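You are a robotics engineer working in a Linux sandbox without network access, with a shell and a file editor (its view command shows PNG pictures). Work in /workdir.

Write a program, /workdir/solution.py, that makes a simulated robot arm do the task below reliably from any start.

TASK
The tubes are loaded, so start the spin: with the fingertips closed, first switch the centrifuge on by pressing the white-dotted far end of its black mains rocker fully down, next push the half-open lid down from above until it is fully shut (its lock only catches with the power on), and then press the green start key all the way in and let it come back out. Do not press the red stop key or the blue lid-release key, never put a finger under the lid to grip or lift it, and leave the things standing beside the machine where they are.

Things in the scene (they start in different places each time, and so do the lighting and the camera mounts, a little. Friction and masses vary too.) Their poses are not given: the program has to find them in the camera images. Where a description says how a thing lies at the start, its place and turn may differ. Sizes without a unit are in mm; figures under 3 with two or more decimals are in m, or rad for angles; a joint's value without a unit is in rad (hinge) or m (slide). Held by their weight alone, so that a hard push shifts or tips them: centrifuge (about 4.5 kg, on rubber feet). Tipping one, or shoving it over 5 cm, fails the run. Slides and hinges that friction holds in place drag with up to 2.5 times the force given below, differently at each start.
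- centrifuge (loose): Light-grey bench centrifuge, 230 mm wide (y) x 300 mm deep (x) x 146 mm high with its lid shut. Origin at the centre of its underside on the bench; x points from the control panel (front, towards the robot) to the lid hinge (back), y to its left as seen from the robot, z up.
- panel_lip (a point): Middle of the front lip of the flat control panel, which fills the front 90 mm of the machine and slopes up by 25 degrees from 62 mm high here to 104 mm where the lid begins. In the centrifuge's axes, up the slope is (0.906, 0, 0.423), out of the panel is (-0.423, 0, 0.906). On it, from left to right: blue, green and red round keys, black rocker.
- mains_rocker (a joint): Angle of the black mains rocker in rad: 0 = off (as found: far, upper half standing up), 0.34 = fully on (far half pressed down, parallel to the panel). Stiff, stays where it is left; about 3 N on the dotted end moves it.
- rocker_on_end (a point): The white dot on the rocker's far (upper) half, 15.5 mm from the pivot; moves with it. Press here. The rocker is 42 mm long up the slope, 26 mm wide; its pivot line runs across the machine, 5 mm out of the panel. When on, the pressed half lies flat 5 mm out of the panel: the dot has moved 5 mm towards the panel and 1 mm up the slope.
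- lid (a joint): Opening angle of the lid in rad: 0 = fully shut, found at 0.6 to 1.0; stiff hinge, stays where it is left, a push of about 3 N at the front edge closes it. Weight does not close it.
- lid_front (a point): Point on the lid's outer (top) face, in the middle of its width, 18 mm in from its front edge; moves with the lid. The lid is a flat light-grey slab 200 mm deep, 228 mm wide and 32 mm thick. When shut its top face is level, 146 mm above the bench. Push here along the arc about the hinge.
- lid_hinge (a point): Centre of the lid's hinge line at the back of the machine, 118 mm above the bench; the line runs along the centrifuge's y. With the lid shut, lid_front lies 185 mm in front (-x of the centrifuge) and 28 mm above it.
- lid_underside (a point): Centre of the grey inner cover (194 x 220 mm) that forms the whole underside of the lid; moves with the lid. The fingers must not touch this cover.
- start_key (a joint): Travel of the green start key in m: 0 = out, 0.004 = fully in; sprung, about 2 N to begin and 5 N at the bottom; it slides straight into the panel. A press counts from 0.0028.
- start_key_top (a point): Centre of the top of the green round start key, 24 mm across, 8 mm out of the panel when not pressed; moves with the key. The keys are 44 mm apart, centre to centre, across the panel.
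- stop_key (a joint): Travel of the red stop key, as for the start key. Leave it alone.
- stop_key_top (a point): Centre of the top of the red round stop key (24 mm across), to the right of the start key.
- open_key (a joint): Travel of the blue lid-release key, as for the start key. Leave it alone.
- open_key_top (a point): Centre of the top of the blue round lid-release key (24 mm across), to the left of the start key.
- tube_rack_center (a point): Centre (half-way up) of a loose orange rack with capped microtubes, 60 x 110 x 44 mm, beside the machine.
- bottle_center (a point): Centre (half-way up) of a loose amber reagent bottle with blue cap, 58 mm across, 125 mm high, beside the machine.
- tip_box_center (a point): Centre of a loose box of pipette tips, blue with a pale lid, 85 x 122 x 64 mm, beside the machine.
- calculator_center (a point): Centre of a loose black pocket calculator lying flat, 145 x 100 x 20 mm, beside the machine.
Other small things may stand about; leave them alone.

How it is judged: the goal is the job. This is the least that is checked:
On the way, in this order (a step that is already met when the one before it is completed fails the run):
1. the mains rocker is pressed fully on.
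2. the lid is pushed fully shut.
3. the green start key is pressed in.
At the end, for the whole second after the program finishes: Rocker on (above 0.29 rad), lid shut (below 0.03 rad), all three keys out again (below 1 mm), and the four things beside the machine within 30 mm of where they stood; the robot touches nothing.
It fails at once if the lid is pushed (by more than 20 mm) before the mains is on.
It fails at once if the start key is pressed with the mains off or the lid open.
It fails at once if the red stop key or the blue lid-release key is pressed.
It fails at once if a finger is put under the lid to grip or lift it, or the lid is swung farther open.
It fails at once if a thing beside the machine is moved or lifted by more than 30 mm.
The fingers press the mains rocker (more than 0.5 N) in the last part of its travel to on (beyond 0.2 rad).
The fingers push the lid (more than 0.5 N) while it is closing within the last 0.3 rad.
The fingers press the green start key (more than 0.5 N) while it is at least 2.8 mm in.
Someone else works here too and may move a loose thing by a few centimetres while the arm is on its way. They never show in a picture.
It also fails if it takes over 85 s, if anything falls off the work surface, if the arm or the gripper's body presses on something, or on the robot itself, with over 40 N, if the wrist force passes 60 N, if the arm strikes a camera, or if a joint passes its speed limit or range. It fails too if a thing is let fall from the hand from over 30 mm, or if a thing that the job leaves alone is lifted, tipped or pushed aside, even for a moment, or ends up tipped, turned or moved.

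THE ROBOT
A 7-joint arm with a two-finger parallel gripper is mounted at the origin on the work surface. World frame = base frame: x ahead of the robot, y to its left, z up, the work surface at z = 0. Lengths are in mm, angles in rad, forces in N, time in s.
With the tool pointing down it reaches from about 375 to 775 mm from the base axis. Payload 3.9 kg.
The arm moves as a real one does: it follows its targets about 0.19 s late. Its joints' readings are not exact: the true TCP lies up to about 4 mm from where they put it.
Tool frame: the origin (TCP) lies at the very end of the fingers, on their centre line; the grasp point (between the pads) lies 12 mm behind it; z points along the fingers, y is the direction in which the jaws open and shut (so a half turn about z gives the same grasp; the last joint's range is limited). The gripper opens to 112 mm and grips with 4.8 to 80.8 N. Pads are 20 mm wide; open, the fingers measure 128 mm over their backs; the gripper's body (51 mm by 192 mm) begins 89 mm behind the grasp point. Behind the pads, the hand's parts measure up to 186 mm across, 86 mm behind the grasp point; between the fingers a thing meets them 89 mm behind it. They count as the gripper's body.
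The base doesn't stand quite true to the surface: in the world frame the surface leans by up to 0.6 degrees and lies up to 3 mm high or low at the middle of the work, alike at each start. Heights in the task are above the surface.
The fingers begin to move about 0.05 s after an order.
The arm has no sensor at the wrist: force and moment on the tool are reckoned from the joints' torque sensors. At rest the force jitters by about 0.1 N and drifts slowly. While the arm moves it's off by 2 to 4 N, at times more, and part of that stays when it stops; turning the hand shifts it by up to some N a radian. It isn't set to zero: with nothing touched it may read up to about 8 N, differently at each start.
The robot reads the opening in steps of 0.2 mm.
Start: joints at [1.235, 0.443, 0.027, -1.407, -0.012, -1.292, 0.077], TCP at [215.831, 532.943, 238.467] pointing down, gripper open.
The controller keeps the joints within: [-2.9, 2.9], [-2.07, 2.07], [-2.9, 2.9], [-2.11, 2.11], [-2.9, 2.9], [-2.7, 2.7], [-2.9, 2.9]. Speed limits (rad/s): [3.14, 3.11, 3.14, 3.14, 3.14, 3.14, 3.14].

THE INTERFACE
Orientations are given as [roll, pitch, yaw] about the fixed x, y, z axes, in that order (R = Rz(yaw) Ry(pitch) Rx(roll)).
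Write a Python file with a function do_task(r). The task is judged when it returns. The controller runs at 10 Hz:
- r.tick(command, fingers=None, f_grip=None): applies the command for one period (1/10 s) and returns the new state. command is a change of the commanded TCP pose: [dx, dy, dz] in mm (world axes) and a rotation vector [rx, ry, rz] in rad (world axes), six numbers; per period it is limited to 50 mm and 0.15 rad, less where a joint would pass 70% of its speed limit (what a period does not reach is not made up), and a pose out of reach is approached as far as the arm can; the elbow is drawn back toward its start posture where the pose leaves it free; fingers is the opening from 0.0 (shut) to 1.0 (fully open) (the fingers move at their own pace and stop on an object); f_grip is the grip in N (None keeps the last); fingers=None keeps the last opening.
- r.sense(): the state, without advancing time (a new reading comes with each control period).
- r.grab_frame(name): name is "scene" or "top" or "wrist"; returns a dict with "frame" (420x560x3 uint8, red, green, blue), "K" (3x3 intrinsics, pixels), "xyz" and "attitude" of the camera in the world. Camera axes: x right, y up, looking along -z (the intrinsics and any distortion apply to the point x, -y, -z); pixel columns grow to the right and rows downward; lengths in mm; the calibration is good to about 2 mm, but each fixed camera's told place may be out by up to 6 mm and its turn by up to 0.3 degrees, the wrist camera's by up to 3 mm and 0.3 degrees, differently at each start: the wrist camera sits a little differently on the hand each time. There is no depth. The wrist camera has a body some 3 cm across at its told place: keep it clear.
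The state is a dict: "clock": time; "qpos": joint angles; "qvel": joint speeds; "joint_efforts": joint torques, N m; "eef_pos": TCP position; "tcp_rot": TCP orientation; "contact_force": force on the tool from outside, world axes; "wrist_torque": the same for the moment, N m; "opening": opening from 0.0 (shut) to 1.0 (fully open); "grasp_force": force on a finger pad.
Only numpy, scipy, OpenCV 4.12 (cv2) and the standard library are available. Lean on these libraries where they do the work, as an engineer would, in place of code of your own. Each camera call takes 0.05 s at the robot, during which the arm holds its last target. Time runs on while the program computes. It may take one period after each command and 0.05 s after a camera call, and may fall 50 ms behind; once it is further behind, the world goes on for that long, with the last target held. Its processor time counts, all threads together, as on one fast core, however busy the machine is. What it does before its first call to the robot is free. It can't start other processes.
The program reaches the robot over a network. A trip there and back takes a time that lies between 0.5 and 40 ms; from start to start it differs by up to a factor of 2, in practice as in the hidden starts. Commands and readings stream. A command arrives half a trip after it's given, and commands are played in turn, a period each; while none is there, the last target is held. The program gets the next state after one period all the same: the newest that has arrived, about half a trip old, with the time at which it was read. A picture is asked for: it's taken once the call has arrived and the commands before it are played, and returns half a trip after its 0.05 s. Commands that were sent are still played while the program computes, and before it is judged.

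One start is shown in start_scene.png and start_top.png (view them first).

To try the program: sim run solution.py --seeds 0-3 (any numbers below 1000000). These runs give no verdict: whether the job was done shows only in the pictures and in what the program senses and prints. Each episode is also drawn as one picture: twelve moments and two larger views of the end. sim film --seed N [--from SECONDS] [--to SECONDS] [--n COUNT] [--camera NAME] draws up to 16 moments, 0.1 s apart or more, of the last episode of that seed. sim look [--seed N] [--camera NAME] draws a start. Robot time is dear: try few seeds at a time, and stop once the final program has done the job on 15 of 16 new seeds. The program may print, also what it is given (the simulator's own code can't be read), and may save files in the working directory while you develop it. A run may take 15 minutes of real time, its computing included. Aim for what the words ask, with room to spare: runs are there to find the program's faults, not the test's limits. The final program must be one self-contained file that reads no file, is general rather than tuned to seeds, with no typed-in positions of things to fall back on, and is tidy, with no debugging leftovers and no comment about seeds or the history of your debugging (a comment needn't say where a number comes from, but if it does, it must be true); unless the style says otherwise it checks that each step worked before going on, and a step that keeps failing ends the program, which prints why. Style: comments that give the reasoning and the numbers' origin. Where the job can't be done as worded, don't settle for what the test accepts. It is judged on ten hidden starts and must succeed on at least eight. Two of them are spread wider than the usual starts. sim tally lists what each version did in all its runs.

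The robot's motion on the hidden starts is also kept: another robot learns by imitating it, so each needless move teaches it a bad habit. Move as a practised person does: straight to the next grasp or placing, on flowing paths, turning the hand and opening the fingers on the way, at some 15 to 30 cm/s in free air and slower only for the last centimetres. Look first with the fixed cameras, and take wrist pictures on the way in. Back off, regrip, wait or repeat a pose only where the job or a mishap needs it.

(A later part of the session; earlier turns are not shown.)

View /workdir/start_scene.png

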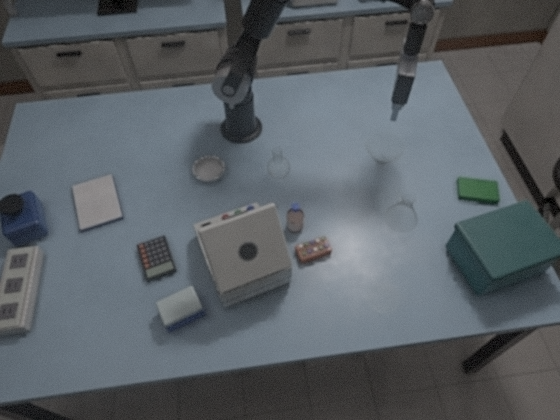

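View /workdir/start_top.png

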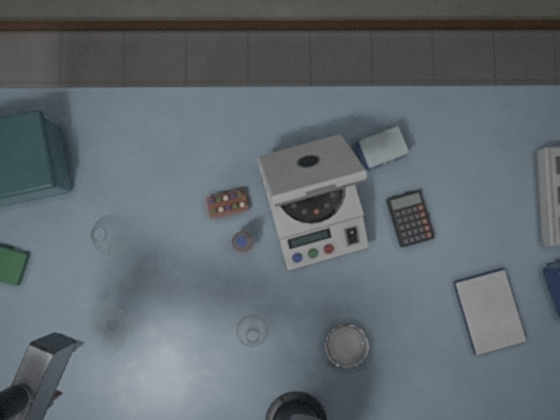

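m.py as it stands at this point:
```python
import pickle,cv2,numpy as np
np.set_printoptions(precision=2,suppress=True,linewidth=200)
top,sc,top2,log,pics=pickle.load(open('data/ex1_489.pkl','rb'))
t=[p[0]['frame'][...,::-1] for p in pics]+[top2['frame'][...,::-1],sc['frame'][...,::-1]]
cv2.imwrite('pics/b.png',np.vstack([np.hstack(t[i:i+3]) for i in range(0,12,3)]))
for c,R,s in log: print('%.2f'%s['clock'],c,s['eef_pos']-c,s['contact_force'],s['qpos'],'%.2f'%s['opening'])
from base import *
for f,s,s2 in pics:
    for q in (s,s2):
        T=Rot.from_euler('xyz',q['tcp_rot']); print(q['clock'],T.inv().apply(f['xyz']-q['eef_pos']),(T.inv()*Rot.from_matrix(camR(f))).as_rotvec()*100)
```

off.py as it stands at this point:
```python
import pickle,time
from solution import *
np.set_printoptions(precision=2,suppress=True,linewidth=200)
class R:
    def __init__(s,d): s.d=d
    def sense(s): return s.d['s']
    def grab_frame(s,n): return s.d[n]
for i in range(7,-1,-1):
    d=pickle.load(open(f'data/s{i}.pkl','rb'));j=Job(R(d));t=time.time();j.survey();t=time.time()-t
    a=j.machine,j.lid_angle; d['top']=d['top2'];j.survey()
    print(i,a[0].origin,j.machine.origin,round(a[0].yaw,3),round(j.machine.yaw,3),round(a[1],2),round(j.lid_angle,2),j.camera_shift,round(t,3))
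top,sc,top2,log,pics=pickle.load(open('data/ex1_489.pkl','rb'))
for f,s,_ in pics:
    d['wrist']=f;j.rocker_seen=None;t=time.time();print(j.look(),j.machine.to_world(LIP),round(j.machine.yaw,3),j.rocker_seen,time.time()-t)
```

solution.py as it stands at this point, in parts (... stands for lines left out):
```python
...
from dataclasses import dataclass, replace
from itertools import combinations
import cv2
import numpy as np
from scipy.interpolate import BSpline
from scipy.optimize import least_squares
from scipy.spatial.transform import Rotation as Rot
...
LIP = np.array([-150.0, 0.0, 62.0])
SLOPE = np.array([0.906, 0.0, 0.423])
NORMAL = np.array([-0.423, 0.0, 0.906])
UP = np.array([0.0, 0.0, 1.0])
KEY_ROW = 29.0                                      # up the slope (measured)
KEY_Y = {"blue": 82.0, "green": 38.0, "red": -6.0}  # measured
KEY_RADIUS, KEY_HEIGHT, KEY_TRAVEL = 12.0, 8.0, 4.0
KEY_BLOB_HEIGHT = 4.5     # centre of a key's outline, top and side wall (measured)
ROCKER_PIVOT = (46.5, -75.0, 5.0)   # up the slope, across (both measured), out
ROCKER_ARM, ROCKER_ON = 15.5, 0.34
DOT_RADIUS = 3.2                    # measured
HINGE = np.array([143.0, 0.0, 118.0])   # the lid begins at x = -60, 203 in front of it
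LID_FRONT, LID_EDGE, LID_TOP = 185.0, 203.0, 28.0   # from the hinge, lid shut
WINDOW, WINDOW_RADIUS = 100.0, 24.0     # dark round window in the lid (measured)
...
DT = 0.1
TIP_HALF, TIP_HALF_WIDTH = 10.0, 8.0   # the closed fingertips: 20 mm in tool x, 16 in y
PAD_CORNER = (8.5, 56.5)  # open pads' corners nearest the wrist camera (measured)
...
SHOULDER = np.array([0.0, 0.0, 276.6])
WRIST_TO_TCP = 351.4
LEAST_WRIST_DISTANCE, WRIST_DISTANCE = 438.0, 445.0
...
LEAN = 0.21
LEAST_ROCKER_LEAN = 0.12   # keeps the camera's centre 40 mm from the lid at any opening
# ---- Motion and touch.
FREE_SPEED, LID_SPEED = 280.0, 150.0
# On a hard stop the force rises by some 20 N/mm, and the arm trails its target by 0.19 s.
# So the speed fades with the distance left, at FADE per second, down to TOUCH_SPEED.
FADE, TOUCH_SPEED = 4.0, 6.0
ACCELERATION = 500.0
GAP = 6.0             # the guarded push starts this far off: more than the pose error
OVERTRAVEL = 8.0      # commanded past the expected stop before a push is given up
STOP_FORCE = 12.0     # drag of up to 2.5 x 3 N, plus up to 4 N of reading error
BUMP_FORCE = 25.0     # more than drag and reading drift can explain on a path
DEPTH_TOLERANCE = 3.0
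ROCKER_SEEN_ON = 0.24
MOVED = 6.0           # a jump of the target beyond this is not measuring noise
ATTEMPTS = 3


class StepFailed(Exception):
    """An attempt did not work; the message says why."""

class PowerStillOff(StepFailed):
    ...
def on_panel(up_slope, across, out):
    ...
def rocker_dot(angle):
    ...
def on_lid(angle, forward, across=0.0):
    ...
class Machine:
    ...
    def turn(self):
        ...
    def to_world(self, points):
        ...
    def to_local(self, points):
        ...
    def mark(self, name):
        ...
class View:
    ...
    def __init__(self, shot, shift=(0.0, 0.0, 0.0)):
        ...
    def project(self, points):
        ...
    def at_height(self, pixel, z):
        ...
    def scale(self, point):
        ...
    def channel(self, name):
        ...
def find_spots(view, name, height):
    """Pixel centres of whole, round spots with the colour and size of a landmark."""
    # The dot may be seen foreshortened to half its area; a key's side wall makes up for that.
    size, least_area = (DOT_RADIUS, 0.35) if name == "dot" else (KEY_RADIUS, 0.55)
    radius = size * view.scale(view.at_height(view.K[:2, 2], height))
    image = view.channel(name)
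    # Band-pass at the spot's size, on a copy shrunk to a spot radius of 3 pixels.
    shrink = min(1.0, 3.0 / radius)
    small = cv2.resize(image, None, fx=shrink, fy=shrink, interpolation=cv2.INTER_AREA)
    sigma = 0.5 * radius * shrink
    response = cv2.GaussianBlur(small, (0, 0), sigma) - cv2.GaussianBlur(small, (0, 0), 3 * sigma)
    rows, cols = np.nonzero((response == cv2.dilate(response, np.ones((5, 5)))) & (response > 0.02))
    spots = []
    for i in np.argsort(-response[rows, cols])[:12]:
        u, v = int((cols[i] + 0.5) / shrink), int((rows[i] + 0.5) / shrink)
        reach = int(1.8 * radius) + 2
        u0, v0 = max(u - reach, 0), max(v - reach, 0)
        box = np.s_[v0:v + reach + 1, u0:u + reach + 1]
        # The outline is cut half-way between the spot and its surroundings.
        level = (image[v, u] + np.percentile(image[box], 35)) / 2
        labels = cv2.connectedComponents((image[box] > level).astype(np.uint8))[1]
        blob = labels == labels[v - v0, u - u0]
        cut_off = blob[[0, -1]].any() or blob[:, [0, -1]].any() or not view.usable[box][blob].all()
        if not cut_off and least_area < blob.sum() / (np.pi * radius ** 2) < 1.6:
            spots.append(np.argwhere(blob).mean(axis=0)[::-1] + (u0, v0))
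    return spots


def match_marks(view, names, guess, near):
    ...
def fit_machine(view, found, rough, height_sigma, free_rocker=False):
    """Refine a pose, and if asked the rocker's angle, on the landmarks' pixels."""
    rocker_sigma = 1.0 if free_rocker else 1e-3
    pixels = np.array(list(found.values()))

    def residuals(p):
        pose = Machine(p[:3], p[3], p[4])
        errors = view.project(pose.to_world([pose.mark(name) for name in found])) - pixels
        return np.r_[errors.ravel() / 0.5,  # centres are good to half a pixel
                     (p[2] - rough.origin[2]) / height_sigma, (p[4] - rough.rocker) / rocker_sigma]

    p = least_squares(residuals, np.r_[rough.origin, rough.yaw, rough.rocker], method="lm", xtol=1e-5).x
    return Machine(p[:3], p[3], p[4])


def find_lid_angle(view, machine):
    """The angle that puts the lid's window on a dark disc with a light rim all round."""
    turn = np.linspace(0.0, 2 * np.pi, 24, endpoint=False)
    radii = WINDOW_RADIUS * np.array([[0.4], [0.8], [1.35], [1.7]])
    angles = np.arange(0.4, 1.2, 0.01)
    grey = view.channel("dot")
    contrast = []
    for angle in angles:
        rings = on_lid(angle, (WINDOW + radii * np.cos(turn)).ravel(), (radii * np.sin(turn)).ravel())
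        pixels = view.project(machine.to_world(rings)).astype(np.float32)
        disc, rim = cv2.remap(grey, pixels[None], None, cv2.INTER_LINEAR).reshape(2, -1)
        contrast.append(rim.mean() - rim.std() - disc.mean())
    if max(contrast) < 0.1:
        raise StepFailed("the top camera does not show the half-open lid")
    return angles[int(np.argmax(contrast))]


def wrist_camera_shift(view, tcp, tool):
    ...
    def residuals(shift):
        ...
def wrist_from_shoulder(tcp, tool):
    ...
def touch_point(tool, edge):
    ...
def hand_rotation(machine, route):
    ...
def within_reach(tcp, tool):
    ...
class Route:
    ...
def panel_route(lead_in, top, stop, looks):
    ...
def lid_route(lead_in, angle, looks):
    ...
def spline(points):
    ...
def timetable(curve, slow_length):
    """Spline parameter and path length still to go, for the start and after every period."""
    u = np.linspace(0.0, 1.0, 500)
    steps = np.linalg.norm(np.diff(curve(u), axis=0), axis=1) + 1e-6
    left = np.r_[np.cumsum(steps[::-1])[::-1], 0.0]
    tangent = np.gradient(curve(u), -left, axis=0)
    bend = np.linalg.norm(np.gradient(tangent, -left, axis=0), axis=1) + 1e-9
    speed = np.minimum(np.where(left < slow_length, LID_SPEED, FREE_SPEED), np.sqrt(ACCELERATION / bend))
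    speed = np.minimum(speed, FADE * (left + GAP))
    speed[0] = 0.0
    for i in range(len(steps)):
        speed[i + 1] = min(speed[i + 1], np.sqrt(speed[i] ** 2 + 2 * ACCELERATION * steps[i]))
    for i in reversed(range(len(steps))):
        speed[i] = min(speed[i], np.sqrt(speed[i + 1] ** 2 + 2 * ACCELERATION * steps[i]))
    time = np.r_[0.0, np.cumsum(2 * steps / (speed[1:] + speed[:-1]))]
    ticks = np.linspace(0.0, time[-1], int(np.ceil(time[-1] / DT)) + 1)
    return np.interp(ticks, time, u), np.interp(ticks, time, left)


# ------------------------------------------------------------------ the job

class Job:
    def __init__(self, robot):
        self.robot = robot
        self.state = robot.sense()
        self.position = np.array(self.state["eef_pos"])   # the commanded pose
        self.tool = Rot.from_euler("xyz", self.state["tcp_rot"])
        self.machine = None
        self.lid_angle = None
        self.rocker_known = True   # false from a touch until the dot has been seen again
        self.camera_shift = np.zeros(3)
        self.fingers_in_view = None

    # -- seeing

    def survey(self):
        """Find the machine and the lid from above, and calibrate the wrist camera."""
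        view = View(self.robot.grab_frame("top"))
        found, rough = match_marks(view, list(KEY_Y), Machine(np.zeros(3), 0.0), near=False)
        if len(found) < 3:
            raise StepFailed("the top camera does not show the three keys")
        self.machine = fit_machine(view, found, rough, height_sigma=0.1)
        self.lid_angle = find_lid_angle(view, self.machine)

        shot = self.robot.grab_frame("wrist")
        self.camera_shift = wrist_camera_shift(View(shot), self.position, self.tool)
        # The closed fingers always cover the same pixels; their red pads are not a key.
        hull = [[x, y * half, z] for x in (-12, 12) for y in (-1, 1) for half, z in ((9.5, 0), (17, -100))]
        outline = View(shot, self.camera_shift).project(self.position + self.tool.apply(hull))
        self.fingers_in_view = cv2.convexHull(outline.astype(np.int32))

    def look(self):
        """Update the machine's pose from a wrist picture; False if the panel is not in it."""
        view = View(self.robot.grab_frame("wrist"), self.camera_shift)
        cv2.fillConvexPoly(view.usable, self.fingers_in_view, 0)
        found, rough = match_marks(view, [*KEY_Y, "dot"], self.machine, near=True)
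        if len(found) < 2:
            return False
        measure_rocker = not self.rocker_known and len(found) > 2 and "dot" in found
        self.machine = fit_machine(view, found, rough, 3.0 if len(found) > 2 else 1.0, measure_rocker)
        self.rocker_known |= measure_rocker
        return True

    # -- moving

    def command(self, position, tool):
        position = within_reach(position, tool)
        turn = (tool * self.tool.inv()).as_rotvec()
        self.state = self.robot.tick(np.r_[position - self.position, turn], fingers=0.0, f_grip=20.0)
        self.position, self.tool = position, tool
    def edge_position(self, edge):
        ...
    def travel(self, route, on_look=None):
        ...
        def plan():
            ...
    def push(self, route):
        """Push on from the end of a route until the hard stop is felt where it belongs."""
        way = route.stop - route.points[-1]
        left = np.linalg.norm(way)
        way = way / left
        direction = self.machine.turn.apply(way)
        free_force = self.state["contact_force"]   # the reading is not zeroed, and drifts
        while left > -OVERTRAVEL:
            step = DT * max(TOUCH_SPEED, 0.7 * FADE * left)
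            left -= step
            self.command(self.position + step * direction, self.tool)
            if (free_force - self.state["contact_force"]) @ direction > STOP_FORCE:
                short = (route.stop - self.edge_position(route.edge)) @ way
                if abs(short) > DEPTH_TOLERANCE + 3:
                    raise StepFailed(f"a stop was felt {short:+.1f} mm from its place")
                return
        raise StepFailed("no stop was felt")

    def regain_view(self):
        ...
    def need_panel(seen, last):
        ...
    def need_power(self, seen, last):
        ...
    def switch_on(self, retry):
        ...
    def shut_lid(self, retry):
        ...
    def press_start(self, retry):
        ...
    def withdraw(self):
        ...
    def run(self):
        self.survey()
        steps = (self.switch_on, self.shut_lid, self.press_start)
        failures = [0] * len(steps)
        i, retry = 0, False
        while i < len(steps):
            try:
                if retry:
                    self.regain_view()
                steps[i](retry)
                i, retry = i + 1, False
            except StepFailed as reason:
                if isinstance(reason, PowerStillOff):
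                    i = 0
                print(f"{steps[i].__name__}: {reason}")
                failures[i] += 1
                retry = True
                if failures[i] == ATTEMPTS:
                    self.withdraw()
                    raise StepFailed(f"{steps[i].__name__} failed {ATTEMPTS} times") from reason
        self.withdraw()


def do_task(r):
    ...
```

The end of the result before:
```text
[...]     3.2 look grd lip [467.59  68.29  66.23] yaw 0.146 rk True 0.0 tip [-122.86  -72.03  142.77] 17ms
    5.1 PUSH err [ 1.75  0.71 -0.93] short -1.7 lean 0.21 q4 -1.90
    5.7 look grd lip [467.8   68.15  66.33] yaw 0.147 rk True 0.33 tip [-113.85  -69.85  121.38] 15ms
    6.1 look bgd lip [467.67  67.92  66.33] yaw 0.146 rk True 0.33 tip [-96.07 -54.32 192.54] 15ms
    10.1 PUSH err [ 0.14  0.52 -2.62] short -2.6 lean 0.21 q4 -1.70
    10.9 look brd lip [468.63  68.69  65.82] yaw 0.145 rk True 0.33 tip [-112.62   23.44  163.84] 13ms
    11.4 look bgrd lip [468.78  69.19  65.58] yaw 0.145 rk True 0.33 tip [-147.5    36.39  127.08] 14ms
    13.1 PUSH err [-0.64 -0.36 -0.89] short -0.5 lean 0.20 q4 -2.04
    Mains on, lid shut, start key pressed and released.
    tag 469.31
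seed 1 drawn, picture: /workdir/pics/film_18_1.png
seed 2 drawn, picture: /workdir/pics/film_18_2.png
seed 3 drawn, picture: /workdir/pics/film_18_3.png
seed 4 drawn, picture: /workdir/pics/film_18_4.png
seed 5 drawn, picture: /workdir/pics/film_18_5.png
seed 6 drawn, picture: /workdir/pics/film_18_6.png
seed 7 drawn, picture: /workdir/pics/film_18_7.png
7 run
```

```bash
cd /workdir; cat > ed.py <<'E'
s=open('solution.py').read()
def rep(a,b):
    global s
    assert s.count(a)==1,a
    s=s.replace(a,b)
rep('OVERTRAVEL = 8.0 ','OVERTRAVEL = 10.0')
rep('''DEPTH_TOLERANCE = 3.0
ROCKER_SEEN_ON = 0.24
''','''# Where a stop may be felt, in mm before its place. Too early means the control is not
# home (the lid counts as shut within 5.5 mm); arm and stop yield, so late has more room.
STOP_WINDOW = (-7.0, 2.5)
ROCKER_SEEN_ON = 0.24   # the pictures give the rocker's angle to better than 0.1 rad
''')
rep('''                if abs(short) > DEPTH_TOLERANCE + 3:
                    raise StepFailed(f"a stop was felt {short:+.1f} mm from its place")''','''                if not STOP_WINDOW[0] < short < STOP_WINDOW[1]:
                    raise StepFailed(f"a stop was felt {short:+.1f} mm before its place")''')
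rep("    return Machine(p[:3], p[3], p[4])\n\n\ndef find_lid","    return Machine(p[:3], p[3], np.clip(p[4], 0.0, ROCKER_ON))\n\n\ndef find_lid")
rep('''    def look(self):
        """Update the machine's pose from a wrist picture; False if the panel is not in it."""
        view = View(self.robot.grab_frame("wrist"), self.camera_shift)
        cv2.fillConvexPoly(view.usable, self.fingers_in_view, 0)
''','''    def wrist_view(self):
        view = View(self.robot.grab_frame("wrist"), self.camera_shift)
        cv2.fillConvexPoly(view.usable, self.fingers_in_view, 0)
        return view

    def look(self):
        """Update the machine's pose from a wrist picture; False if the panel is not in it."""
        view = self.wrist_view()
''')
rep('''    # -- moving
''','''    def confirm_release(self):
        """The green key is out again if it stands in line with its two neighbours."""
        view = self.wrist_view()
        found, _ = match_marks(view, list(KEY_Y), self.machine, near=True)
        if len(found) < 3:
            raise StepFailed("the start key was pressed, but could not be seen afterwards")
        height = self.machine.to_world(self.machine.mark("green"))[2]
        blue, green, red = (self.machine.to_local(view.at_height(found[name], height)) for name in KEY_Y)
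        # A key left 4 mm in sinks its outline's centre by 2 mm, which looks like 1.5 mm in x.
        print("REL",green - (blue + red) / 2)
        if green[0] - (blue[0] + red[0]) / 2 > 0.9:
            raise StepFailed("the start key was pressed, but has not come back out")

    # -- moving
''')
rep('''from reason
        self.withdraw()
''','''from reason
        self.withdraw()
        self.confirm_release()
''')
open('solution.py','w').write(s)
E
python3 ed.py
mkdir -p looks; time for i in $(seq 100 159); do p=$(sim look --seed $i --camera top | sed 's/.*picture: //'); mv $p looks/t$i.png; done; python3 -c "
import cv2;print(cv2.imread('looks/t100.png').shape)"
```

```text
(420, 560, 3)

real	1m49.703s
user	0m1.509s
sys	0m0.403s
```

```bash
cd /workdir; cat > lk.py <<'E'
import pickle,glob
from solution import *
np.set_printoptions(precision=0,suppress=True,linewidth=200)
K=pickle.load(open('data/s0.pkl','rb'))['top']['K'];t=[]
for f in sorted(glob.glob('looks/*.png')):
    im=cv2.imread(f);v=View({'frame':im[...,::-1],'K':K,'xyz':np.array([485,60,1335.]),'attitude':[.076,0,-1.565]})
    found,r=match_marks(v,list(KEY_Y),Machine(np.zeros(3),0.),False)
    m=fit_machine(v,found,r,.1) if len(found)>1 else r
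    try: a=find_lid_angle(v,m)
    except StepFailed: a=-1
    c=[round(float(cv2.GaussianBlur(v.channel(n),(0,0),1.5)[int(p[1]+.5),int(p[0]+.5)]),2) for n,p in found.items()]
    print(f,len(found),m.origin[:2],'r %.0f yaw %.2f lid %.2f'%(np.hypot(*m.origin[:2]),m.yaw,a),c,[len(find_spots(v,n,78)) for n in KEY_Y])
    I=cv2.resize(im,None,fx=1.5,fy=1.5)
    for p in list(found.values())+list(v.project(m.to_world([on_lid(a,100.),on_lid(a,203.,114),on_lid(a,203.,-114)]))): cv2.circle(I,tuple(((p+.5)*1.5).astype(int)),2,(0,255,255),-1)
    u,w=(v.project(m.to_world([0,0,120.]))*1.5).astype(int);t.append(I[w-125:w+125,u-100:u+100])
cv2.imwrite('pics/b.png',np.vstack([np.hstack(t[i:i+10]) for i in range(0,60,10)]))
E
python3 lk.py
```

View /workdir/pics/b.png

```text
looks/t100.png 3 [620. -59.] r 623 yaw -0.34 lid 0.96 [0.24, 0.14, 0.33] [2, 1, 4]
looks/t101.png 3 [639. -63.] r 642 yaw 0.06 lid 0.74 [0.4, 0.21, 0.5] [2, 1, 3]
looks/t102.png 3 [565. 105.] r 575 yaw -0.10 lid 0.84 [0.34, 0.2, 0.41] [2, 1, 3]
looks/t103.png 3 [ 587. -116.] r 598 yaw 0.13 lid 0.92 [0.34, 0.23, 0.53] [2, 1, 3]
looks/t104.png 3 [589.  16.] r 589 yaw -0.47 lid 0.75 [0.4, 0.21, 0.55] [2, 1, 3]
looks/t105.png 3 [561. 146.] r 579 yaw 0.02 lid 0.78 [0.42, 0.25, 0.61] [2, 2, 3]
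looks/t106.png 3 [597. -19.] r 598 yaw -0.04 lid 0.96 [0.38, 0.22, 0.52] [2, 1, 4]
looks/t107.png 3 [600.  23.] r 600 yaw -0.09 lid 0.76 [0.26, 0.16, 0.29] [2, 1, 2]
looks/t108.png 3 [588. -29.] r 589 yaw -0.47 lid 0.74 [0.42, 0.21, 0.59] [3, 1, 3]
looks/t109.png 3 [573.  77.] r 579 yaw -0.46 lid 0.85 [0.42, 0.21, 0.54] [2, 1, 3]
looks/t110.png 3 [ 572. -130.] r 586 yaw 0.09 lid 0.71 [0.43, 0.22, 0.58] [2, 1, 3]
looks/t111.png 3 [568.  41.] r 569 yaw 0.33 lid 0.86 [0.37, 0.19, 0.5] [2, 1, 3]
looks/t112.png 3 [592.  88.] r 599 yaw -0.17 lid 0.62 [0.37, 0.22, 0.57] [2, 1, 3]
looks/t113.png 3 [576.  12.] r 576 yaw 0.46 lid 0.78 [0.26, 0.14, 0.37] [2, 1, 3]
looks/t114.png 3 [604. -91.] r 610 yaw -0.27 lid 0.85 [0.42, 0.25, 0.55] [2, 1, 3]
looks/t115.png 3 [629. -92.] r 636 yaw -0.11 lid 0.63 [0.39, 0.22, 0.49] [2, 1, 3]
looks/t116.png 3 [614.  21.] r 614 yaw 0.54 lid 0.80 [0.37, 0.15, 0.45] [2, 1, 2]
looks/t117.png 3 [ 578. -130.] r 593 yaw -0.04 lid 0.81 [0.37, 0.23, 0.49] [3, 1, 3]
looks/t118.png 3 [609.  80.] r 614 yaw 0.00 lid 0.80 [0.38, 0.22, 0.56] [2, 1, 2]
looks/t119.png 3 [587.  58.] r 590 yaw -0.09 lid 0.90 [0.35, 0.19, 0.47] [2, 1, 2]
looks/t120.png 3 [ 591. -146.] r 609 yaw -0.17 lid 0.80 [0.35, 0.17, 0.42] [3, 1, 2]
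looks/t121.png 3 [577. -43.] r 578 yaw -0.30 lid 0.84 [0.32, 0.21, 0.45] [2, 1, 3]
looks/t122.png 3 [ 637. -133.] r 651 yaw -0.39 lid 0.88 [0.32, 0.15, 0.4] [2, 1, 4]
looks/t123.png 3 [615. -11.] r 615 yaw 0.01 lid 0.63 [0.42, 0.2, 0.61] [2, 1, 3]
looks/t124.png 3 [616. -42.] r 617 yaw -0.07 lid 0.86 [0.42, 0.24, 0.53] [2, 1, 3]
looks/t125.png 3 [586. 109.] r 596 yaw 0.25 lid 0.63 [0.36, 0.15, 0.39] [2, 1, 2]
looks/t126.png 3 [587.  75.] r 592 yaw 0.65 lid 0.61 [0.38, 0.22, 0.56] [2, 1, 2]
looks/t127.png 3 [558.  51.] r 560 yaw 0.43 lid 0.71 [0.34, 0.19, 0.48] [2, 1, 3]
looks/t128.png 3 [619. -25.] r 620 yaw 0.23 lid 0.57 [0.29, 0.18, 0.37] [2, 1, 2]
looks/t129.png 3 [ 583. -140.] r 599 yaw -0.16 lid 0.88 [0.36, 0.19, 0.44] [3, 1, 2]
looks/t130.png 3 [ 522. -181.] r 553 yaw -0.61 lid 0.86 [0.35, 0.23, 0.55] [4, 1, 5]
looks/t131.png 3 [608.  82.] r 614 yaw -0.02 lid 0.61 [0.33, 0.17, 0.44] [2, 1, 2]
looks/t132.png 3 [567. -43.] r 569 yaw 0.07 lid 0.96 [0.38, 0.24, 0.56] [2, 2, 3]
looks/t133.png 3 [575. -82.] r 581 yaw -0.32 lid 0.81 [0.34, 0.18, 0.5] [2, 1, 2]
looks/t134.png 3 [625. 108.] r 634 yaw 0.42 lid 0.70 [0.39, 0.22, 0.55] [2, 1, 3]
looks/t135.png 3 [563. -70.] r 568 yaw 0.58 lid 0.70 [0.39, 0.2, 0.53] [2, 1, 2]
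looks/t136.png 3 [608. -36.] r 609 yaw 0.07 lid 0.90 [0.29, 0.13, 0.34] [2, 1, 2]
looks/t137.png 3 [659. -86.] r 665 yaw 0.46 lid 0.74 [0.39, 0.23, 0.51] [3, 1, 2]
looks/t138.png 3 [588. 134.] r 603 yaw 0.70 lid 0.91 [0.33, 0.12, 0.36] [2, 1, 3]
looks/t139.png 3 [569.  41.] r 570 yaw -0.62 lid 0.93 [0.34, 0.21, 0.47] [2, 1, 2]
looks/t140.png 3 [591.  -4.] r 591 yaw -0.07 lid 0.84 [0.41, 0.21, 0.59] [2, 1, 3]
looks/t141.png 3 [604. 115.] r 615 yaw -0.55 lid 0.82 [0.32, 0.19, 0.44] [3, 1, 2]
looks/t142.png 3 [612. -76.] r 616 yaw 0.50 lid 0.91 [0.34, 0.21, 0.49] [2, 1, 2]
looks/t143.png 3 [573. 156.] r 594 yaw 0.46 lid 0.90 [0.36, 0.2, 0.46] [2, 2, 3]
looks/t144.png 3 [ 581. -146.] r 599 yaw -0.73 lid 0.72 [0.3, 0.15, 0.33] [3, 1, 2]
looks/t145.png 3 [588.  39.] r 590 yaw -0.39 lid 0.99 [0.26, 0.14, 0.32] [2, 1, 4]
looks/t146.png 3 [ 583. -109.] r 593 yaw -0.28 lid 0.98 [0.33, 0.18, 0.49] [2, 1, 3]
looks/t147.png 3 [568. -17.] r 568 yaw -0.41 lid 0.88 [0.38, 0.23, 0.53] [2, 1, 3]
looks/t148.png 3 [562. -54.] r 565 yaw 0.01 lid 0.75 [0.41, 0.23, 0.54] [2, 1, 3]
looks/t149.png 3 [ 565. -137.] r 581 yaw 0.32 lid 0.79 [0.39, 0.23, 0.55] [2, 1, 3]
looks/t150.png 3 [562. 106.] r 571 yaw -0.29 lid 0.88 [0.34, 0.21, 0.41] [2, 1, 2]
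looks/t151.png 3 [ 575. -153.] r 595 yaw -0.06 lid 0.73 [0.3, 0.16, 0.37] [2, 1, 2]
looks/t152.png 3 [ 597. -124.] r 610 yaw -0.11 lid 0.79 [0.38, 0.23, 0.55] [2, 1, 3]
looks/t153.png 3 [632. -17.] r 632 yaw 0.28 lid 0.70 [0.25, 0.16, 0.33] [2, 1, 2]
looks/t154.png 3 [572.  43.] r 574 yaw -0.09 lid 0.98 [0.41, 0.24, 0.57] [2, 1, 5]
looks/t155.png 3 [572.  66.] r 576 yaw -0.04 lid 0.72 [0.4, 0.25, 0.53] [2, 1, 3]
looks/t156.png 3 [576.   3.] r 576 yaw 0.30 lid 0.68 [0.41, 0.21, 0.55] [2, 1, 3]
looks/t157.png 3 [569.  18.] r 569 yaw -0.10 lid 0.73 [0.4, 0.22, 0.58] [2, 1, 2]
looks/t158.png 3 [568. 136.] r 584 yaw -0.11 lid 0.93 [0.28, 0.15, 0.35] [2, 1, 3]
looks/t159.png 3 [614. -56.] r 616 yaw 0.16 lid 0.97 [0.36, 0.22, 0.51] [3, 1, 5]
```

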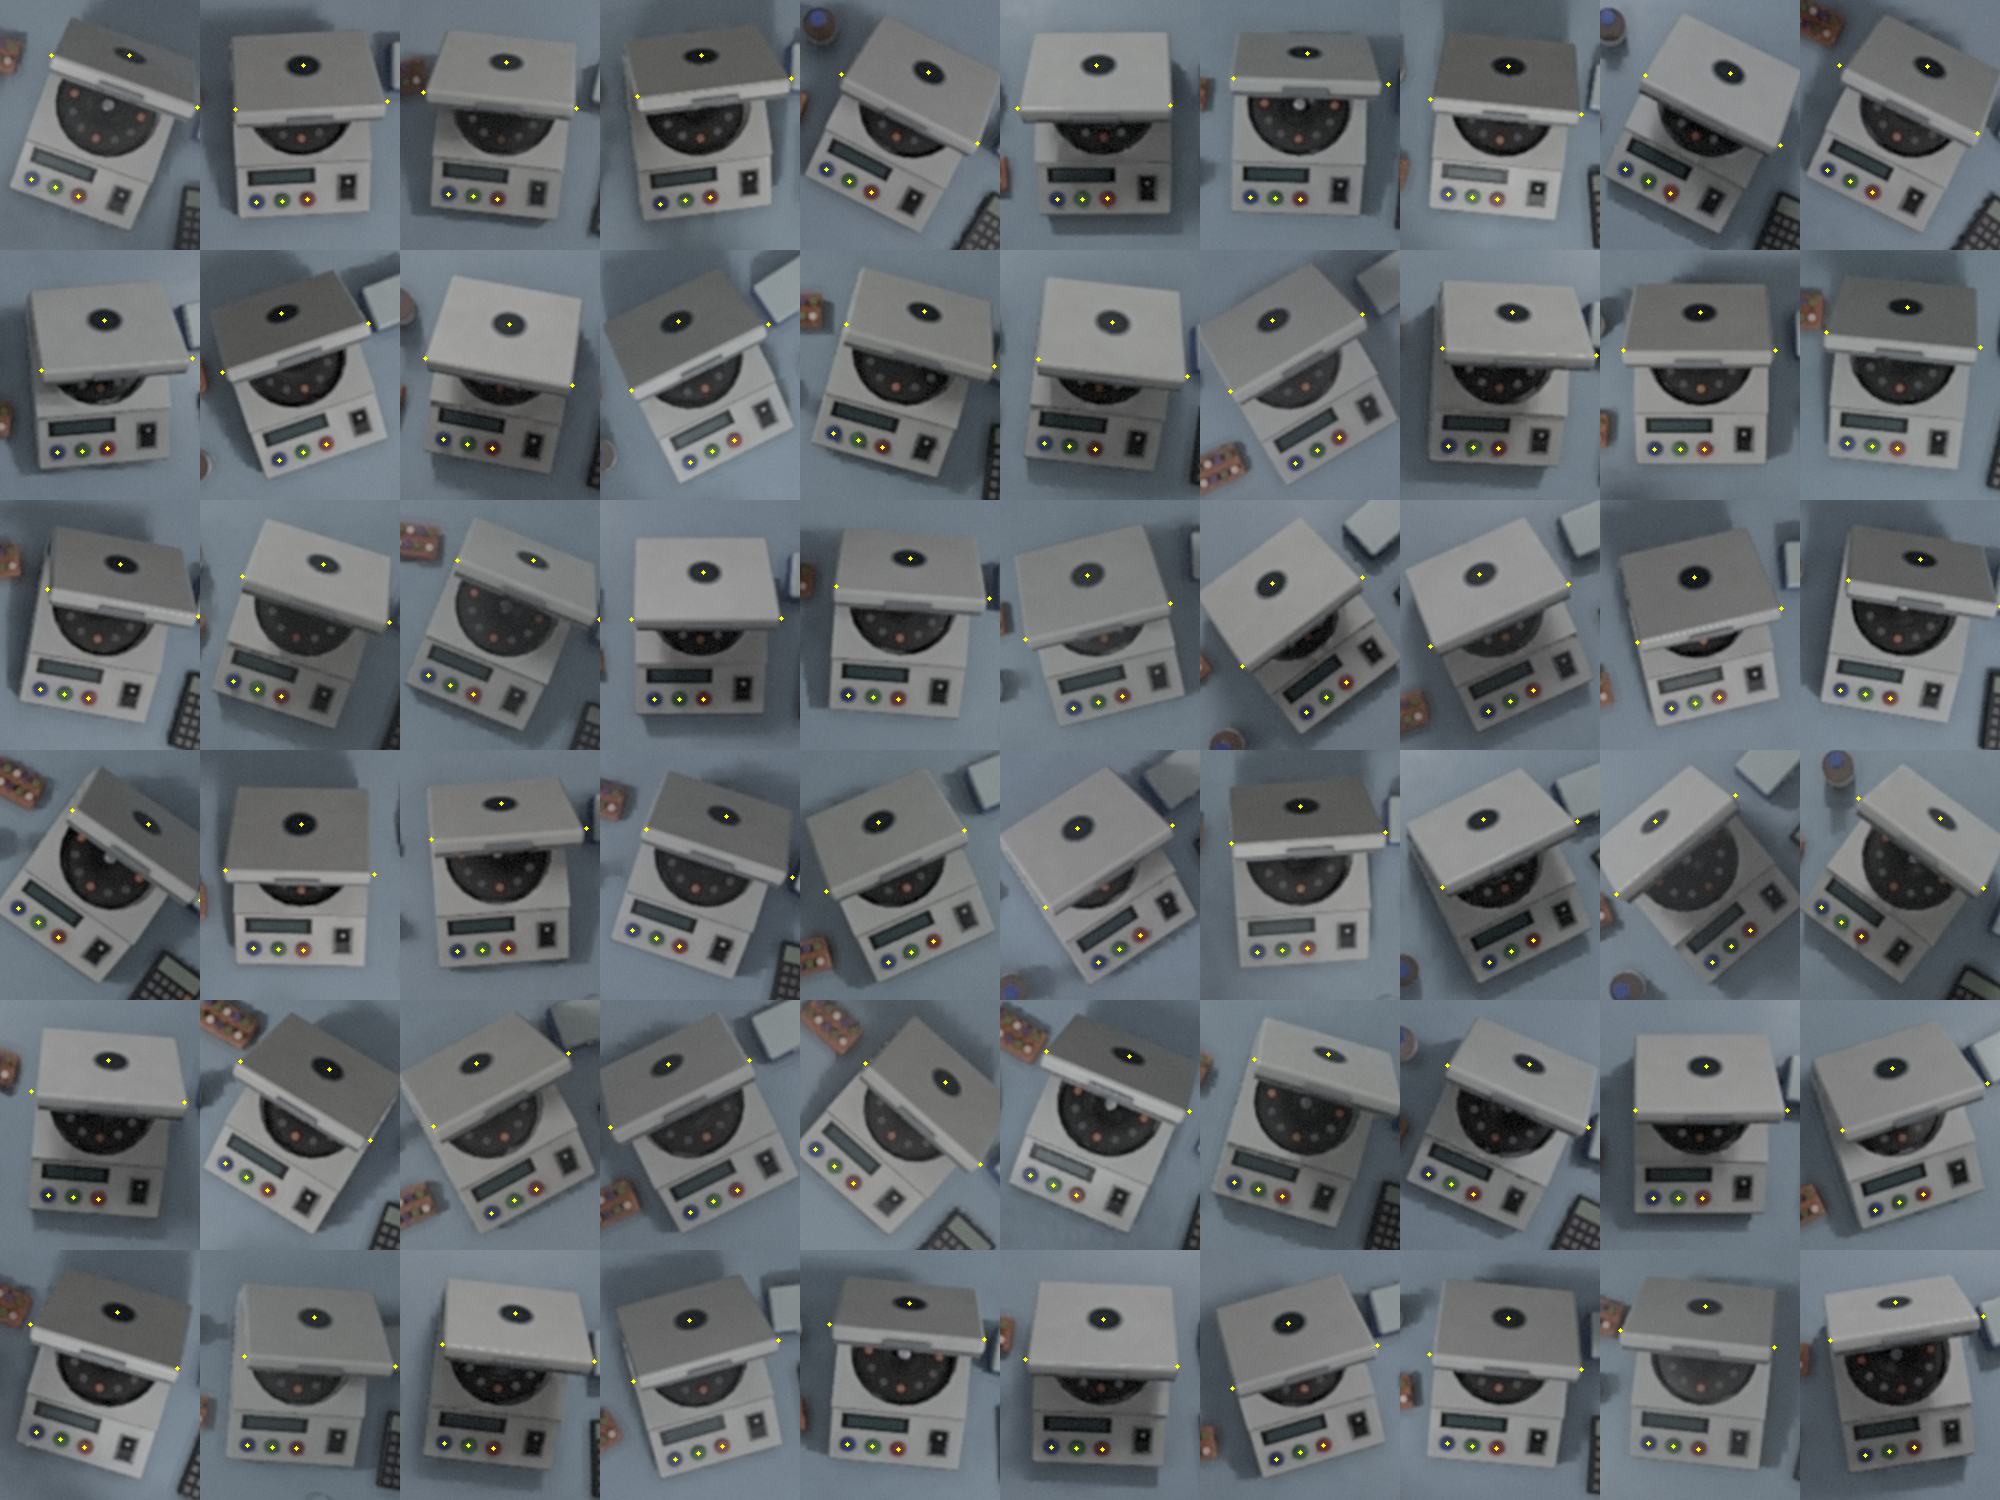

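```bash
cd /workdir; cat > mg.py <<'E'
import pickle,glob,re
src=open('solution.py').read().replace("    if max(contrast) <","    C.append((max(contrast),angles[int(np.argmax(contrast))]))\n    if max(contrast) <").replace("            spots.append(np.argw","            A.append((name,u,v,response[rows[i],cols[i]],blob.sum()/(np.pi*radius**2),i))\n            spots.append(np.argw")
import sys,types
for rad in ("[[0.4], [0.8], [1.35], [1.7]]","[[0.3], [0.7], [1.7], [2.3]]"):
  M=types.ModuleType('M');sys.modules['M']=M;M.C=[];M.A=[];exec(src.replace("[[0.4], [0.8], [1.35], [1.7]]",rad),M.__dict__);np=M.np;cv2=M.cv2
  S=[pickle.load(open(f'data/s{i}.pkl','rb'))[k] for i in range(8) for k in('top','top2')]
  S+=[{'frame':cv2.imread(f)[...,::-1],'K':S[0]['K'],'xyz':np.array([485,60,1335.]),'attitude':[.076,0,-1.565]} for f in sorted(glob.glob('looks/*.png'))]
  o=[]
  for s in S:
    M.A.clear();v=M.View(s);found,r=M.match_marks(v,list(M.KEY_Y),M.Machine(np.zeros(3),0.),False);M.find_lid_angle(v,M.fit_machine(v,found,r,.1))
    o.append([[a[3:5] for a in M.A if a[0]==n and np.hypot(a[1]-p[0],a[2]-p[1])<4][0] for n,p in found.items()])
  o=np.array(o);C=np.array(M.C);print(np.sort(C[:,0])[:6].round(2),np.median(C[:,0]),C[:16,1].round(2));print(o.min(0).round(3),o.max(0).round(2),o[8:10].round(3))
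E
python3 mg.py
```

```text
[0.47 0.54 0.55 0.55 0.56 0.56] 0.9016846418380737 [0.92 0.92 0.71 0.71 0.84 0.84 0.64 0.64 0.83 0.83 0.62 0.62 0.99 0.99
 0.71 0.71]
[[0.078 0.705]
 [0.063 0.69 ]
 [0.123 0.69 ]] [[0.27 0.97]
 [0.17 0.96]
 [0.39 1.02]] [[[0.078 0.971]
  [0.063 0.923]
  [0.124 1.018]]

 [[0.079 0.971]
  [0.063 0.939]
  [0.123 1.018]]]
[0.54 0.61 0.62 0.62 0.62 0.64] 0.9871513843536377 [0.92 0.92 0.71 0.71 0.84 0.84 0.64 0.64 0.84 0.84 0.62 0.62 0.99 0.99
 0.71 0.71]
[[0.078 0.705]
 [0.063 0.69 ]
 [0.123 0.69 ]] [[0.27 0.97]
 [0.17 0.96]
 [0.39 1.02]] [[[0.078 0.971]
  [0.063 0.923]
  [0.124 1.018]]

 [[0.079 0.971]
  [0.063 0.939]
  [0.123 1.018]]]
```

```bash
cd /workdir; cat solution.py dbg_tail.py > dbg.py; sim run dbg.py --seeds 130,139,135,138,137 | grep -v drawn
cat > inj.py <<'E'

# ---- injected mishaps
_l0,_p0,_s0=Job.look,Job.push,Job.survey
N={'look':0,'push':0}
def _shift(j,d,a=0): j.machine=replace(j.machine,origin=j.machine.origin+np.r_[d,0],yaw=j.machine.yaw+a); print('INJECT shift',d)
def _sv(j):
    _s0(j)
    if MODE==0: _shift(j,[-35,30],.1)
def _lk(j):
    o=_l0(j); N['look']+=1
    if MODE==0 and N['look']==2: _shift(j,[20,-28])
    if MODE==0 and N['look']==6: _shift(j,[-15,-35])
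    return o
def _ps(j,route):
    N['push']+=1
    if MODE==1 and N['push']==1: print('INJECT skipped press'); return
    if MODE==1 and N['push'] in (3,5): raise StepFailed('INJECT')
    return _p0(j,route)
Job.look,Job.push,Job.survey=_lk,_ps,_sv
E
for m in 0 1; do (cat solution.py; echo MODE=$m; cat inj.py dbg_tail.py) > inj$m.py; sim run inj$m.py --seeds $((m+2)); done
```

```text
seed 130: ran (16.41 s)
  peaks (forces smoothed over 0.04 s; joint_speed as a share of its limit): {'wrist_N': 31.63, 'joint_speed': 0.23}
  printed:
    survey [414.03 -99.44  62.  ] yaw -0.601 lid 0.89 cam [-1.62 -0.97 -0.86]
    2.7 look bgrd lip [ 414.79 -100.99   64.1 ] yaw -0.585 rk True 0.0 tip [-217.01   62.73  214.67] 16ms
    3.2 look bgrd lip [ 413.84 -101.23   64.29] yaw -0.585 rk True 0.0 tip [-145.54  -12.11  194.3 ] 14ms
    3.7 look grd lip [ 413.41 -101.16   64.18] yaw -0.585 rk True 0.0 tip [-122.3   -68.06  144.21] 18ms
    5.6 PUSH err [-0.23 -0.49 -1.6 ] short -1.3 lean 0.20 q4 -1.97
    6.2 look grd lip [ 413.32 -101.07   63.96] yaw -0.589 rk True 0.34 tip [-108.    -70.66  122.47] 18ms
    6.6 look bgrd lip [ 413.14 -101.67   64.31] yaw -0.585 rk True 0.34 tip [-87.57 -54.91 190.61] 16ms
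    10.8 PUSH err [-0.15  0.69 -1.94] short -1.9 lean 0.21 q4 -1.83
    11.7 look brd lip [ 414.48 -101.94   64.57] yaw -0.586 rk True 0.34 tip [-109.77   22.99  166.6 ] 16ms
    12.1 look bgrd lip [ 414.93 -101.6    64.49] yaw -0.586 rk True 0.34 tip [-147.85   37.05  127.03] 16ms
    13.7 PUSH err [ 0.01  0.09 -0.23] short -0.2 lean 0.11 q4 -2.03
    REL [-0.06 -0.06  0.  ]
    Mains on, lid shut, start key pressed and released.
    tag 484.58
seed 139: ran (16.39 s)
  peaks (forces smoothed over 0.04 s; joint_speed as a share of its limit): {'wrist_N': 32.04, 'joint_speed': 0.24}
  printed:
    survey [447.75 127.56  62.  ] yaw -0.611 lid 0.97 cam [ 1.49 -1.56 -0.45]
    2.0 look bgrd lip [443.37 133.62  66.95] yaw -0.594 rk True 0.0 tip [-216.63   46.26  218.64] 15ms
    2.5 look bgrd lip [442.81 133.47  66.73] yaw -0.596 rk True 0.0 tip [-142.06  -16.07  192.29] 19ms
    3.0 look grd lip [442.79 133.98  66.04] yaw -0.597 rk True 0.0 tip [-122.29  -67.99  140.61] 14ms
    4.9 PUSH err [ 1.59  0.25 -0.83] short -1.5 lean 0.16 q4 -1.99
    5.5 look grd lip [442.8  134.01  65.91] yaw -0.599 rk True 0.34 tip [-109.37  -72.89  121.27] 15ms
    5.9 look bgd lip [442.44 133.09  66.51] yaw -0.596 rk True 0.34 tip [-86.03 -56.12 189.47] 16ms
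    10.5 PUSH err [-0.48  1.04 -3.01] short -3.0 lean 0.21 q4 -1.78
    11.4 look brd lip [443.24 133.04  66.89] yaw -0.596 rk True 0.34 tip [-109.17   21.8   162.99] 15ms
    11.8 look bgrd lip [443.62 133.5   67.  ] yaw -0.596 rk True 0.34 tip [-147.84   36.73  124.53] 16ms
    13.7 PUSH err [ 0.13  1.16 -1.43] short -1.4 lean 0.21 q4 -1.94
    REL [-0.02 -0.02  0.  ]
    Mains on, lid shut, start key pressed and released.
    tag 510.05
seed 135: ran (15.92 s)
  peaks (forces smoothed over 0.04 s; joint_speed as a share of its limit): {'wrist_N': 27.92, 'joint_speed': 0.29}
  printed:
    survey [ 439.75 -154.71   62.  ] yaw 0.563 lid 0.69 cam [ 2.18  0.33 -2.84]
    3.0 look grd lip [ 444.34 -147.21   63.74] yaw 0.581 rk True 0.0 tip [-123.15   90.3   214.52] 14ms
    3.4 look bgrd lip [ 443.49 -147.69   64.78] yaw 0.580 rk True 0.0 tip [-136.72  -12.68  193.18] 15ms
    3.9 look grd lip [ 443.3  -148.26   64.72] yaw 0.580 rk True 0.0 tip [-126.17  -67.35  141.48] 23ms
    5.2 PUSH err [ 0.39  0.02 -0.96] short -1.0 lean 0.21 q4 -1.71
    5.8 look grd lip [ 443.21 -148.38   64.54] yaw 0.580 rk True 0.34 tip [-114.61  -69.22  124.15] 14ms
    6.2 look bgd lip [ 443.43 -148.35   64.9 ] yaw 0.581 rk True 0.34 tip [-99.37 -53.35 193.22] 14ms
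    10.2 PUSH err [ 0.02 -0.09 -2.2 ] short -2.2 lean 0.21 q4 -1.75
    11.2 look brd lip [ 443.97 -147.45   64.73] yaw 0.579 rk True 0.34 tip [-126.42   29.11  158.7 ] 14ms
    11.6 look bgrd lip [ 444.01 -147.37   64.49] yaw 0.579 rk True 0.34 tip [-149.26   34.91  126.95] 18ms
    13.2 PUSH err [ 0.57  0.   -0.23] short -0.4 lean 0.13 q4 -2.02
    REL [-0.02 -0.16  0.  ]
    Mains on, lid shut, start key pressed and released.
    tag 474.22
seed 138: ran (16.66 s)
  peaks (forces smoothed over 0.04 s; joint_speed as a share of its limit): {'wrist_N': 31.2, 'joint_speed': 0.22}
  printed:
    survey [467.75  28.79  62.  ] yaw 0.680 lid 0.93 cam [ 4.82  1.44 -0.22]
    2.3 look bgrd lip [467.43  35.17  65.47] yaw 0.693 rk True 0.0 tip [-125.83   91.98  215.83] 15ms
    2.8 look bgrd lip [467.05  34.59  66.98] yaw 0.692 rk True 0.0 tip [-137.22  -11.07  192.99] 15ms
    3.3 look grd lip [467.27  33.7   67.52] yaw 0.693 rk True 0.0 tip [-126.08  -68.13  139.48] 23ms
    5.2 PUSH err [ 1.46 -0.04 -2.29] short -2.7 lean 0.21 q4 -1.78
    5.8 look grd lip [467.72  33.39  67.9 ] yaw 0.696 rk True 0.31 tip [-111.88  -70.56  120.75] 13ms
    6.2 look bgd lip [467.52  33.86  67.75] yaw 0.696 rk True 0.31 tip [-90.95 -59.95 188.78] 15ms
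    10.9 PUSH err [-0.96 -0.98 -3.85] short -4.0 lean 0.21 q4 -1.74
    11.8 look brd lip [467.62  34.64  66.76] yaw 0.696 rk True 0.31 tip [-113.15   21.11  164.3 ] 14ms
    12.3 look bgrd lip [467.58  34.7   66.09] yaw 0.694 rk True 0.31 tip [-147.84   35.19  127.3 ] 14ms
    14.0 PUSH err [ 0.67  0.24 -0.55] short -0.8 lean 0.14 q4 -2.03
    REL [-0.14 -0.11  0.  ]
    Mains on, lid shut, start key pressed and released.
    tag 487.24
seed 137: ran (16.44 s)
  peaks (forces smoothed over 0.04 s; joint_speed as a share of its limit): {'wrist_N': 25.44, 'joint_speed': 0.25}
  printed:
    survey [ 496.69 -131.47   62.  ] yaw 0.439 lid 0.77 cam [ 0.1   3.13 -0.29]
    2.9 look bgrd lip [ 502.93 -131.74   65.25] yaw 0.454 rk True 0.0 tip [-143.66   96.98  213.59] 17ms
    3.4 look bgrd lip [ 502.2  -132.4    65.18] yaw 0.453 rk True 0.0 tip [-138.35  -10.69  193.98] 17ms
    3.9 look grd lip [ 501.97 -132.9    65.38] yaw 0.453 rk True 0.0 tip [-125.12  -67.94  139.61] 12ms
    5.5 PUSH err [ 0.47 -0.01 -1.61] short -1.6 lean 0.21 q4 -1.62
    6.2 look grd lip [ 501.95 -133.05   65.27] yaw 0.453 rk True 0.34 tip [-112.9   -68.67  143.68] 13ms
    6.4 look bgd lip [ 502.27 -133.04   65.32] yaw 0.454 rk True 0.34 tip [-96.36 -55.64 195.81] 12ms
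    10.7 PUSH err [-0.3  -0.2  -2.69] short -2.7 lean 0.21 q4 -1.60
    11.6 look brd lip [ 502.62 -132.49   65.25] yaw 0.453 rk True 0.34 tip [-110.74   24.72  162.84] 16ms
    12.1 look bgrd lip [ 502.47 -132.32   65.36] yaw 0.453 rk True 0.34 tip [-146.99   36.29  126.17] 15ms
    13.8 PUSH err [ 0.73  0.16 -0.73] short -1.0 lean 0.21 q4 -1.95
    REL [-0.16  0.02  0.  ]
    Mains on, lid shut, start key pressed and released.
    tag 477.46
5 run
seed 2: ran (16.88 s)
  peaks (forces smoothed over 0.04 s; joint_speed as a share of its limit): {'wrist_N': 27.33, 'joint_speed': 0.23}
  printed:
    INJECT shift [-35, 30]
    survey [420.59  64.57  62.  ] yaw -0.236 lid 0.84 cam [ 0.38 -1.46 -1.24]
    2.1 look bgrd lip [453.61  49.2   64.36] yaw -0.322 rk True 0.0 tip [-243.11   84.57  219.39] 26ms
    INJECT shift [20, -28]
    2.6 look bgrd lip [473.38  21.62  64.95] yaw -0.322 rk True 0.0 tip [-187.34   15.36  196.26] 16ms
    3.2 look gr lip [452.95  49.95  65.  ] yaw -0.325 rk True 0.0 tip [-102.34  -84.5   143.13] 17ms
    5.3 PUSH err [ 0.76 -0.46 -0.63] short -0.9 lean 0.17 q4 -1.98
    5.9 look grd lip [452.94  50.9   65.54] yaw -0.324 rk True 0.34 tip [-110.56  -73.12  122.48] 17ms
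    6.3 look bgd lip [453.35  50.19  66.3 ] yaw -0.319 rk True 0.34 tip [-90.89 -56.96 190.79] 16ms
    10.6 PUSH err [-0.11  0.67 -3.  ] short -3.0 lean 0.21 q4 -1.76
    INJECT shift [-15, -35]
    11.4 look brd lip [437.91  15.53  65.56] yaw -0.321 rk True 0.34 tip [-109.01   62.62  163.65] 14ms
    12.1 look bgrd lip [453.45  50.31  64.98] yaw -0.320 rk True 0.34 tip [-150.29    6.11  126.35] 18ms
    14.2 PUSH err [ 0.41 -0.38 -0.13] short -0.3 lean 0.21 q4 -2.03
    REL [ 0.04 -0.06  0.  ]
    Mains on, lid shut, start key pressed and released.
    tag 484.03
seed 2 drawn, picture: /workdir/pics/film_24_2.png
1 run
seed 3: ran (26.83 s)
  peaks (forces smoothed over 0.04 s; joint_speed as a share of its limit): {'wrist_N': 25.97, 'joint_speed': 0.28}
  printed:
    survey [426.73 -96.97  62.  ] yaw 0.296 lid 0.64 cam [1.08 0.01 0.39]
    2.7 look bgrd lip [427.89 -90.14  64.92] yaw 0.306 rk True 0.0 tip [-147.69  103.19  214.56] 17ms
    3.1 look bgrd lip [427.22 -90.6   66.33] yaw 0.306 rk True 0.0 tip [-139.99   -4.26  194.4 ] 17ms
    3.6 look grd lip [427.05 -91.32  66.46] yaw 0.307 rk True 0.0 tip [-127.17  -66.66  143.19] 17ms
    INJECT skipped press
    4.0 PUSH err [-7.71 -0.25 20.48] short 21.6 lean 0.21 q4 -1.84
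    4.7 look grd lip [427.03 -91.4   66.59] yaw 0.307 rk True 0.0 tip [-119.41  -66.81  152.85] 17ms
    switch_on: the rocker stands at only 0.00 rad
    6.0 look bgrd lip [426.95 -90.84  66.48] yaw 0.306 rk True 0.0 tip [-143.79  -18.51  214.78] 16ms
    7.0 look grd lip [427.06 -91.47  66.48] yaw 0.305 rk True 0.0 tip [-125.44  -65.31  140.19] 16ms
    9.1 PUSH err [ 2.11  0.35 -1.75] short -2.6 lean 0.21 q4 -1.89
    9.7 look grd lip [427.16 -91.66  66.55] yaw 0.307 rk True 0.34 tip [-114.88  -69.54  117.41] 14ms
    10.1 look bgd lip [427.12 -91.46  66.65] yaw 0.307 rk True 0.34 tip [-102.31  -53.67  187.39] 18ms
    12.3 PUSH err [ 6.52  3.47 17.35] short 18.2 lean 0.21 q4 -1.77
    shut_lid: INJECT
    13.5 look bgrd lip [427.18 -90.97  66.39] yaw 0.307 rk True 0.34 tip [-136.3    -5.87  213.69] 18ms
    13.9 look bgrd lip [427.09 -91.    66.58] yaw 0.307 rk True 0.34 tip [-142.53  -10.23  216.36] 17ms
    18.2 PUSH err [-0.05  0.13 -3.53] short -3.5 lean 0.21 q4 -1.82
    19.1 look brd lip [427.77 -90.79  66.1 ] yaw 0.307 rk True 0.34 tip [-107.64   21.41  167.18] 21ms
    19.6 look bgrd lip [427.88 -90.47  65.6 ] yaw 0.305 rk True 0.34 tip [-147.34   36.28  128.77] 16ms
    20.0 PUSH err [-8.36 -1.93 18.57] short 20.4 lean 0.05 q4 -2.04
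    press_start: INJECT
    21.3 look bgrd lip [427.19 -90.57  66.23] yaw 0.306 rk True 0.34 tip [-141.78    1.21  213.37] 18ms
    22.0 look bgrd lip [427.48 -90.53  66.1 ] yaw 0.306 rk True 0.34 tip [-149.58    6.35  183.56] 20ms
    22.4 look bgrd lip [427.84 -90.48  65.72] yaw 0.305 rk True 0.34 tip [-151.32   28.68  127.69] 17ms
    24.1 PUSH err [ 0.62  0.44 -1.13] short -1.3 lean 0.05 q4 -2.04
    REL [-0.   -0.12  0.  ]
    Mains on, lid shut, start key pressed and released.
    tag 497.07
seed 3 drawn, picture: /workdir/pics/film_25_3.png
1 run
```

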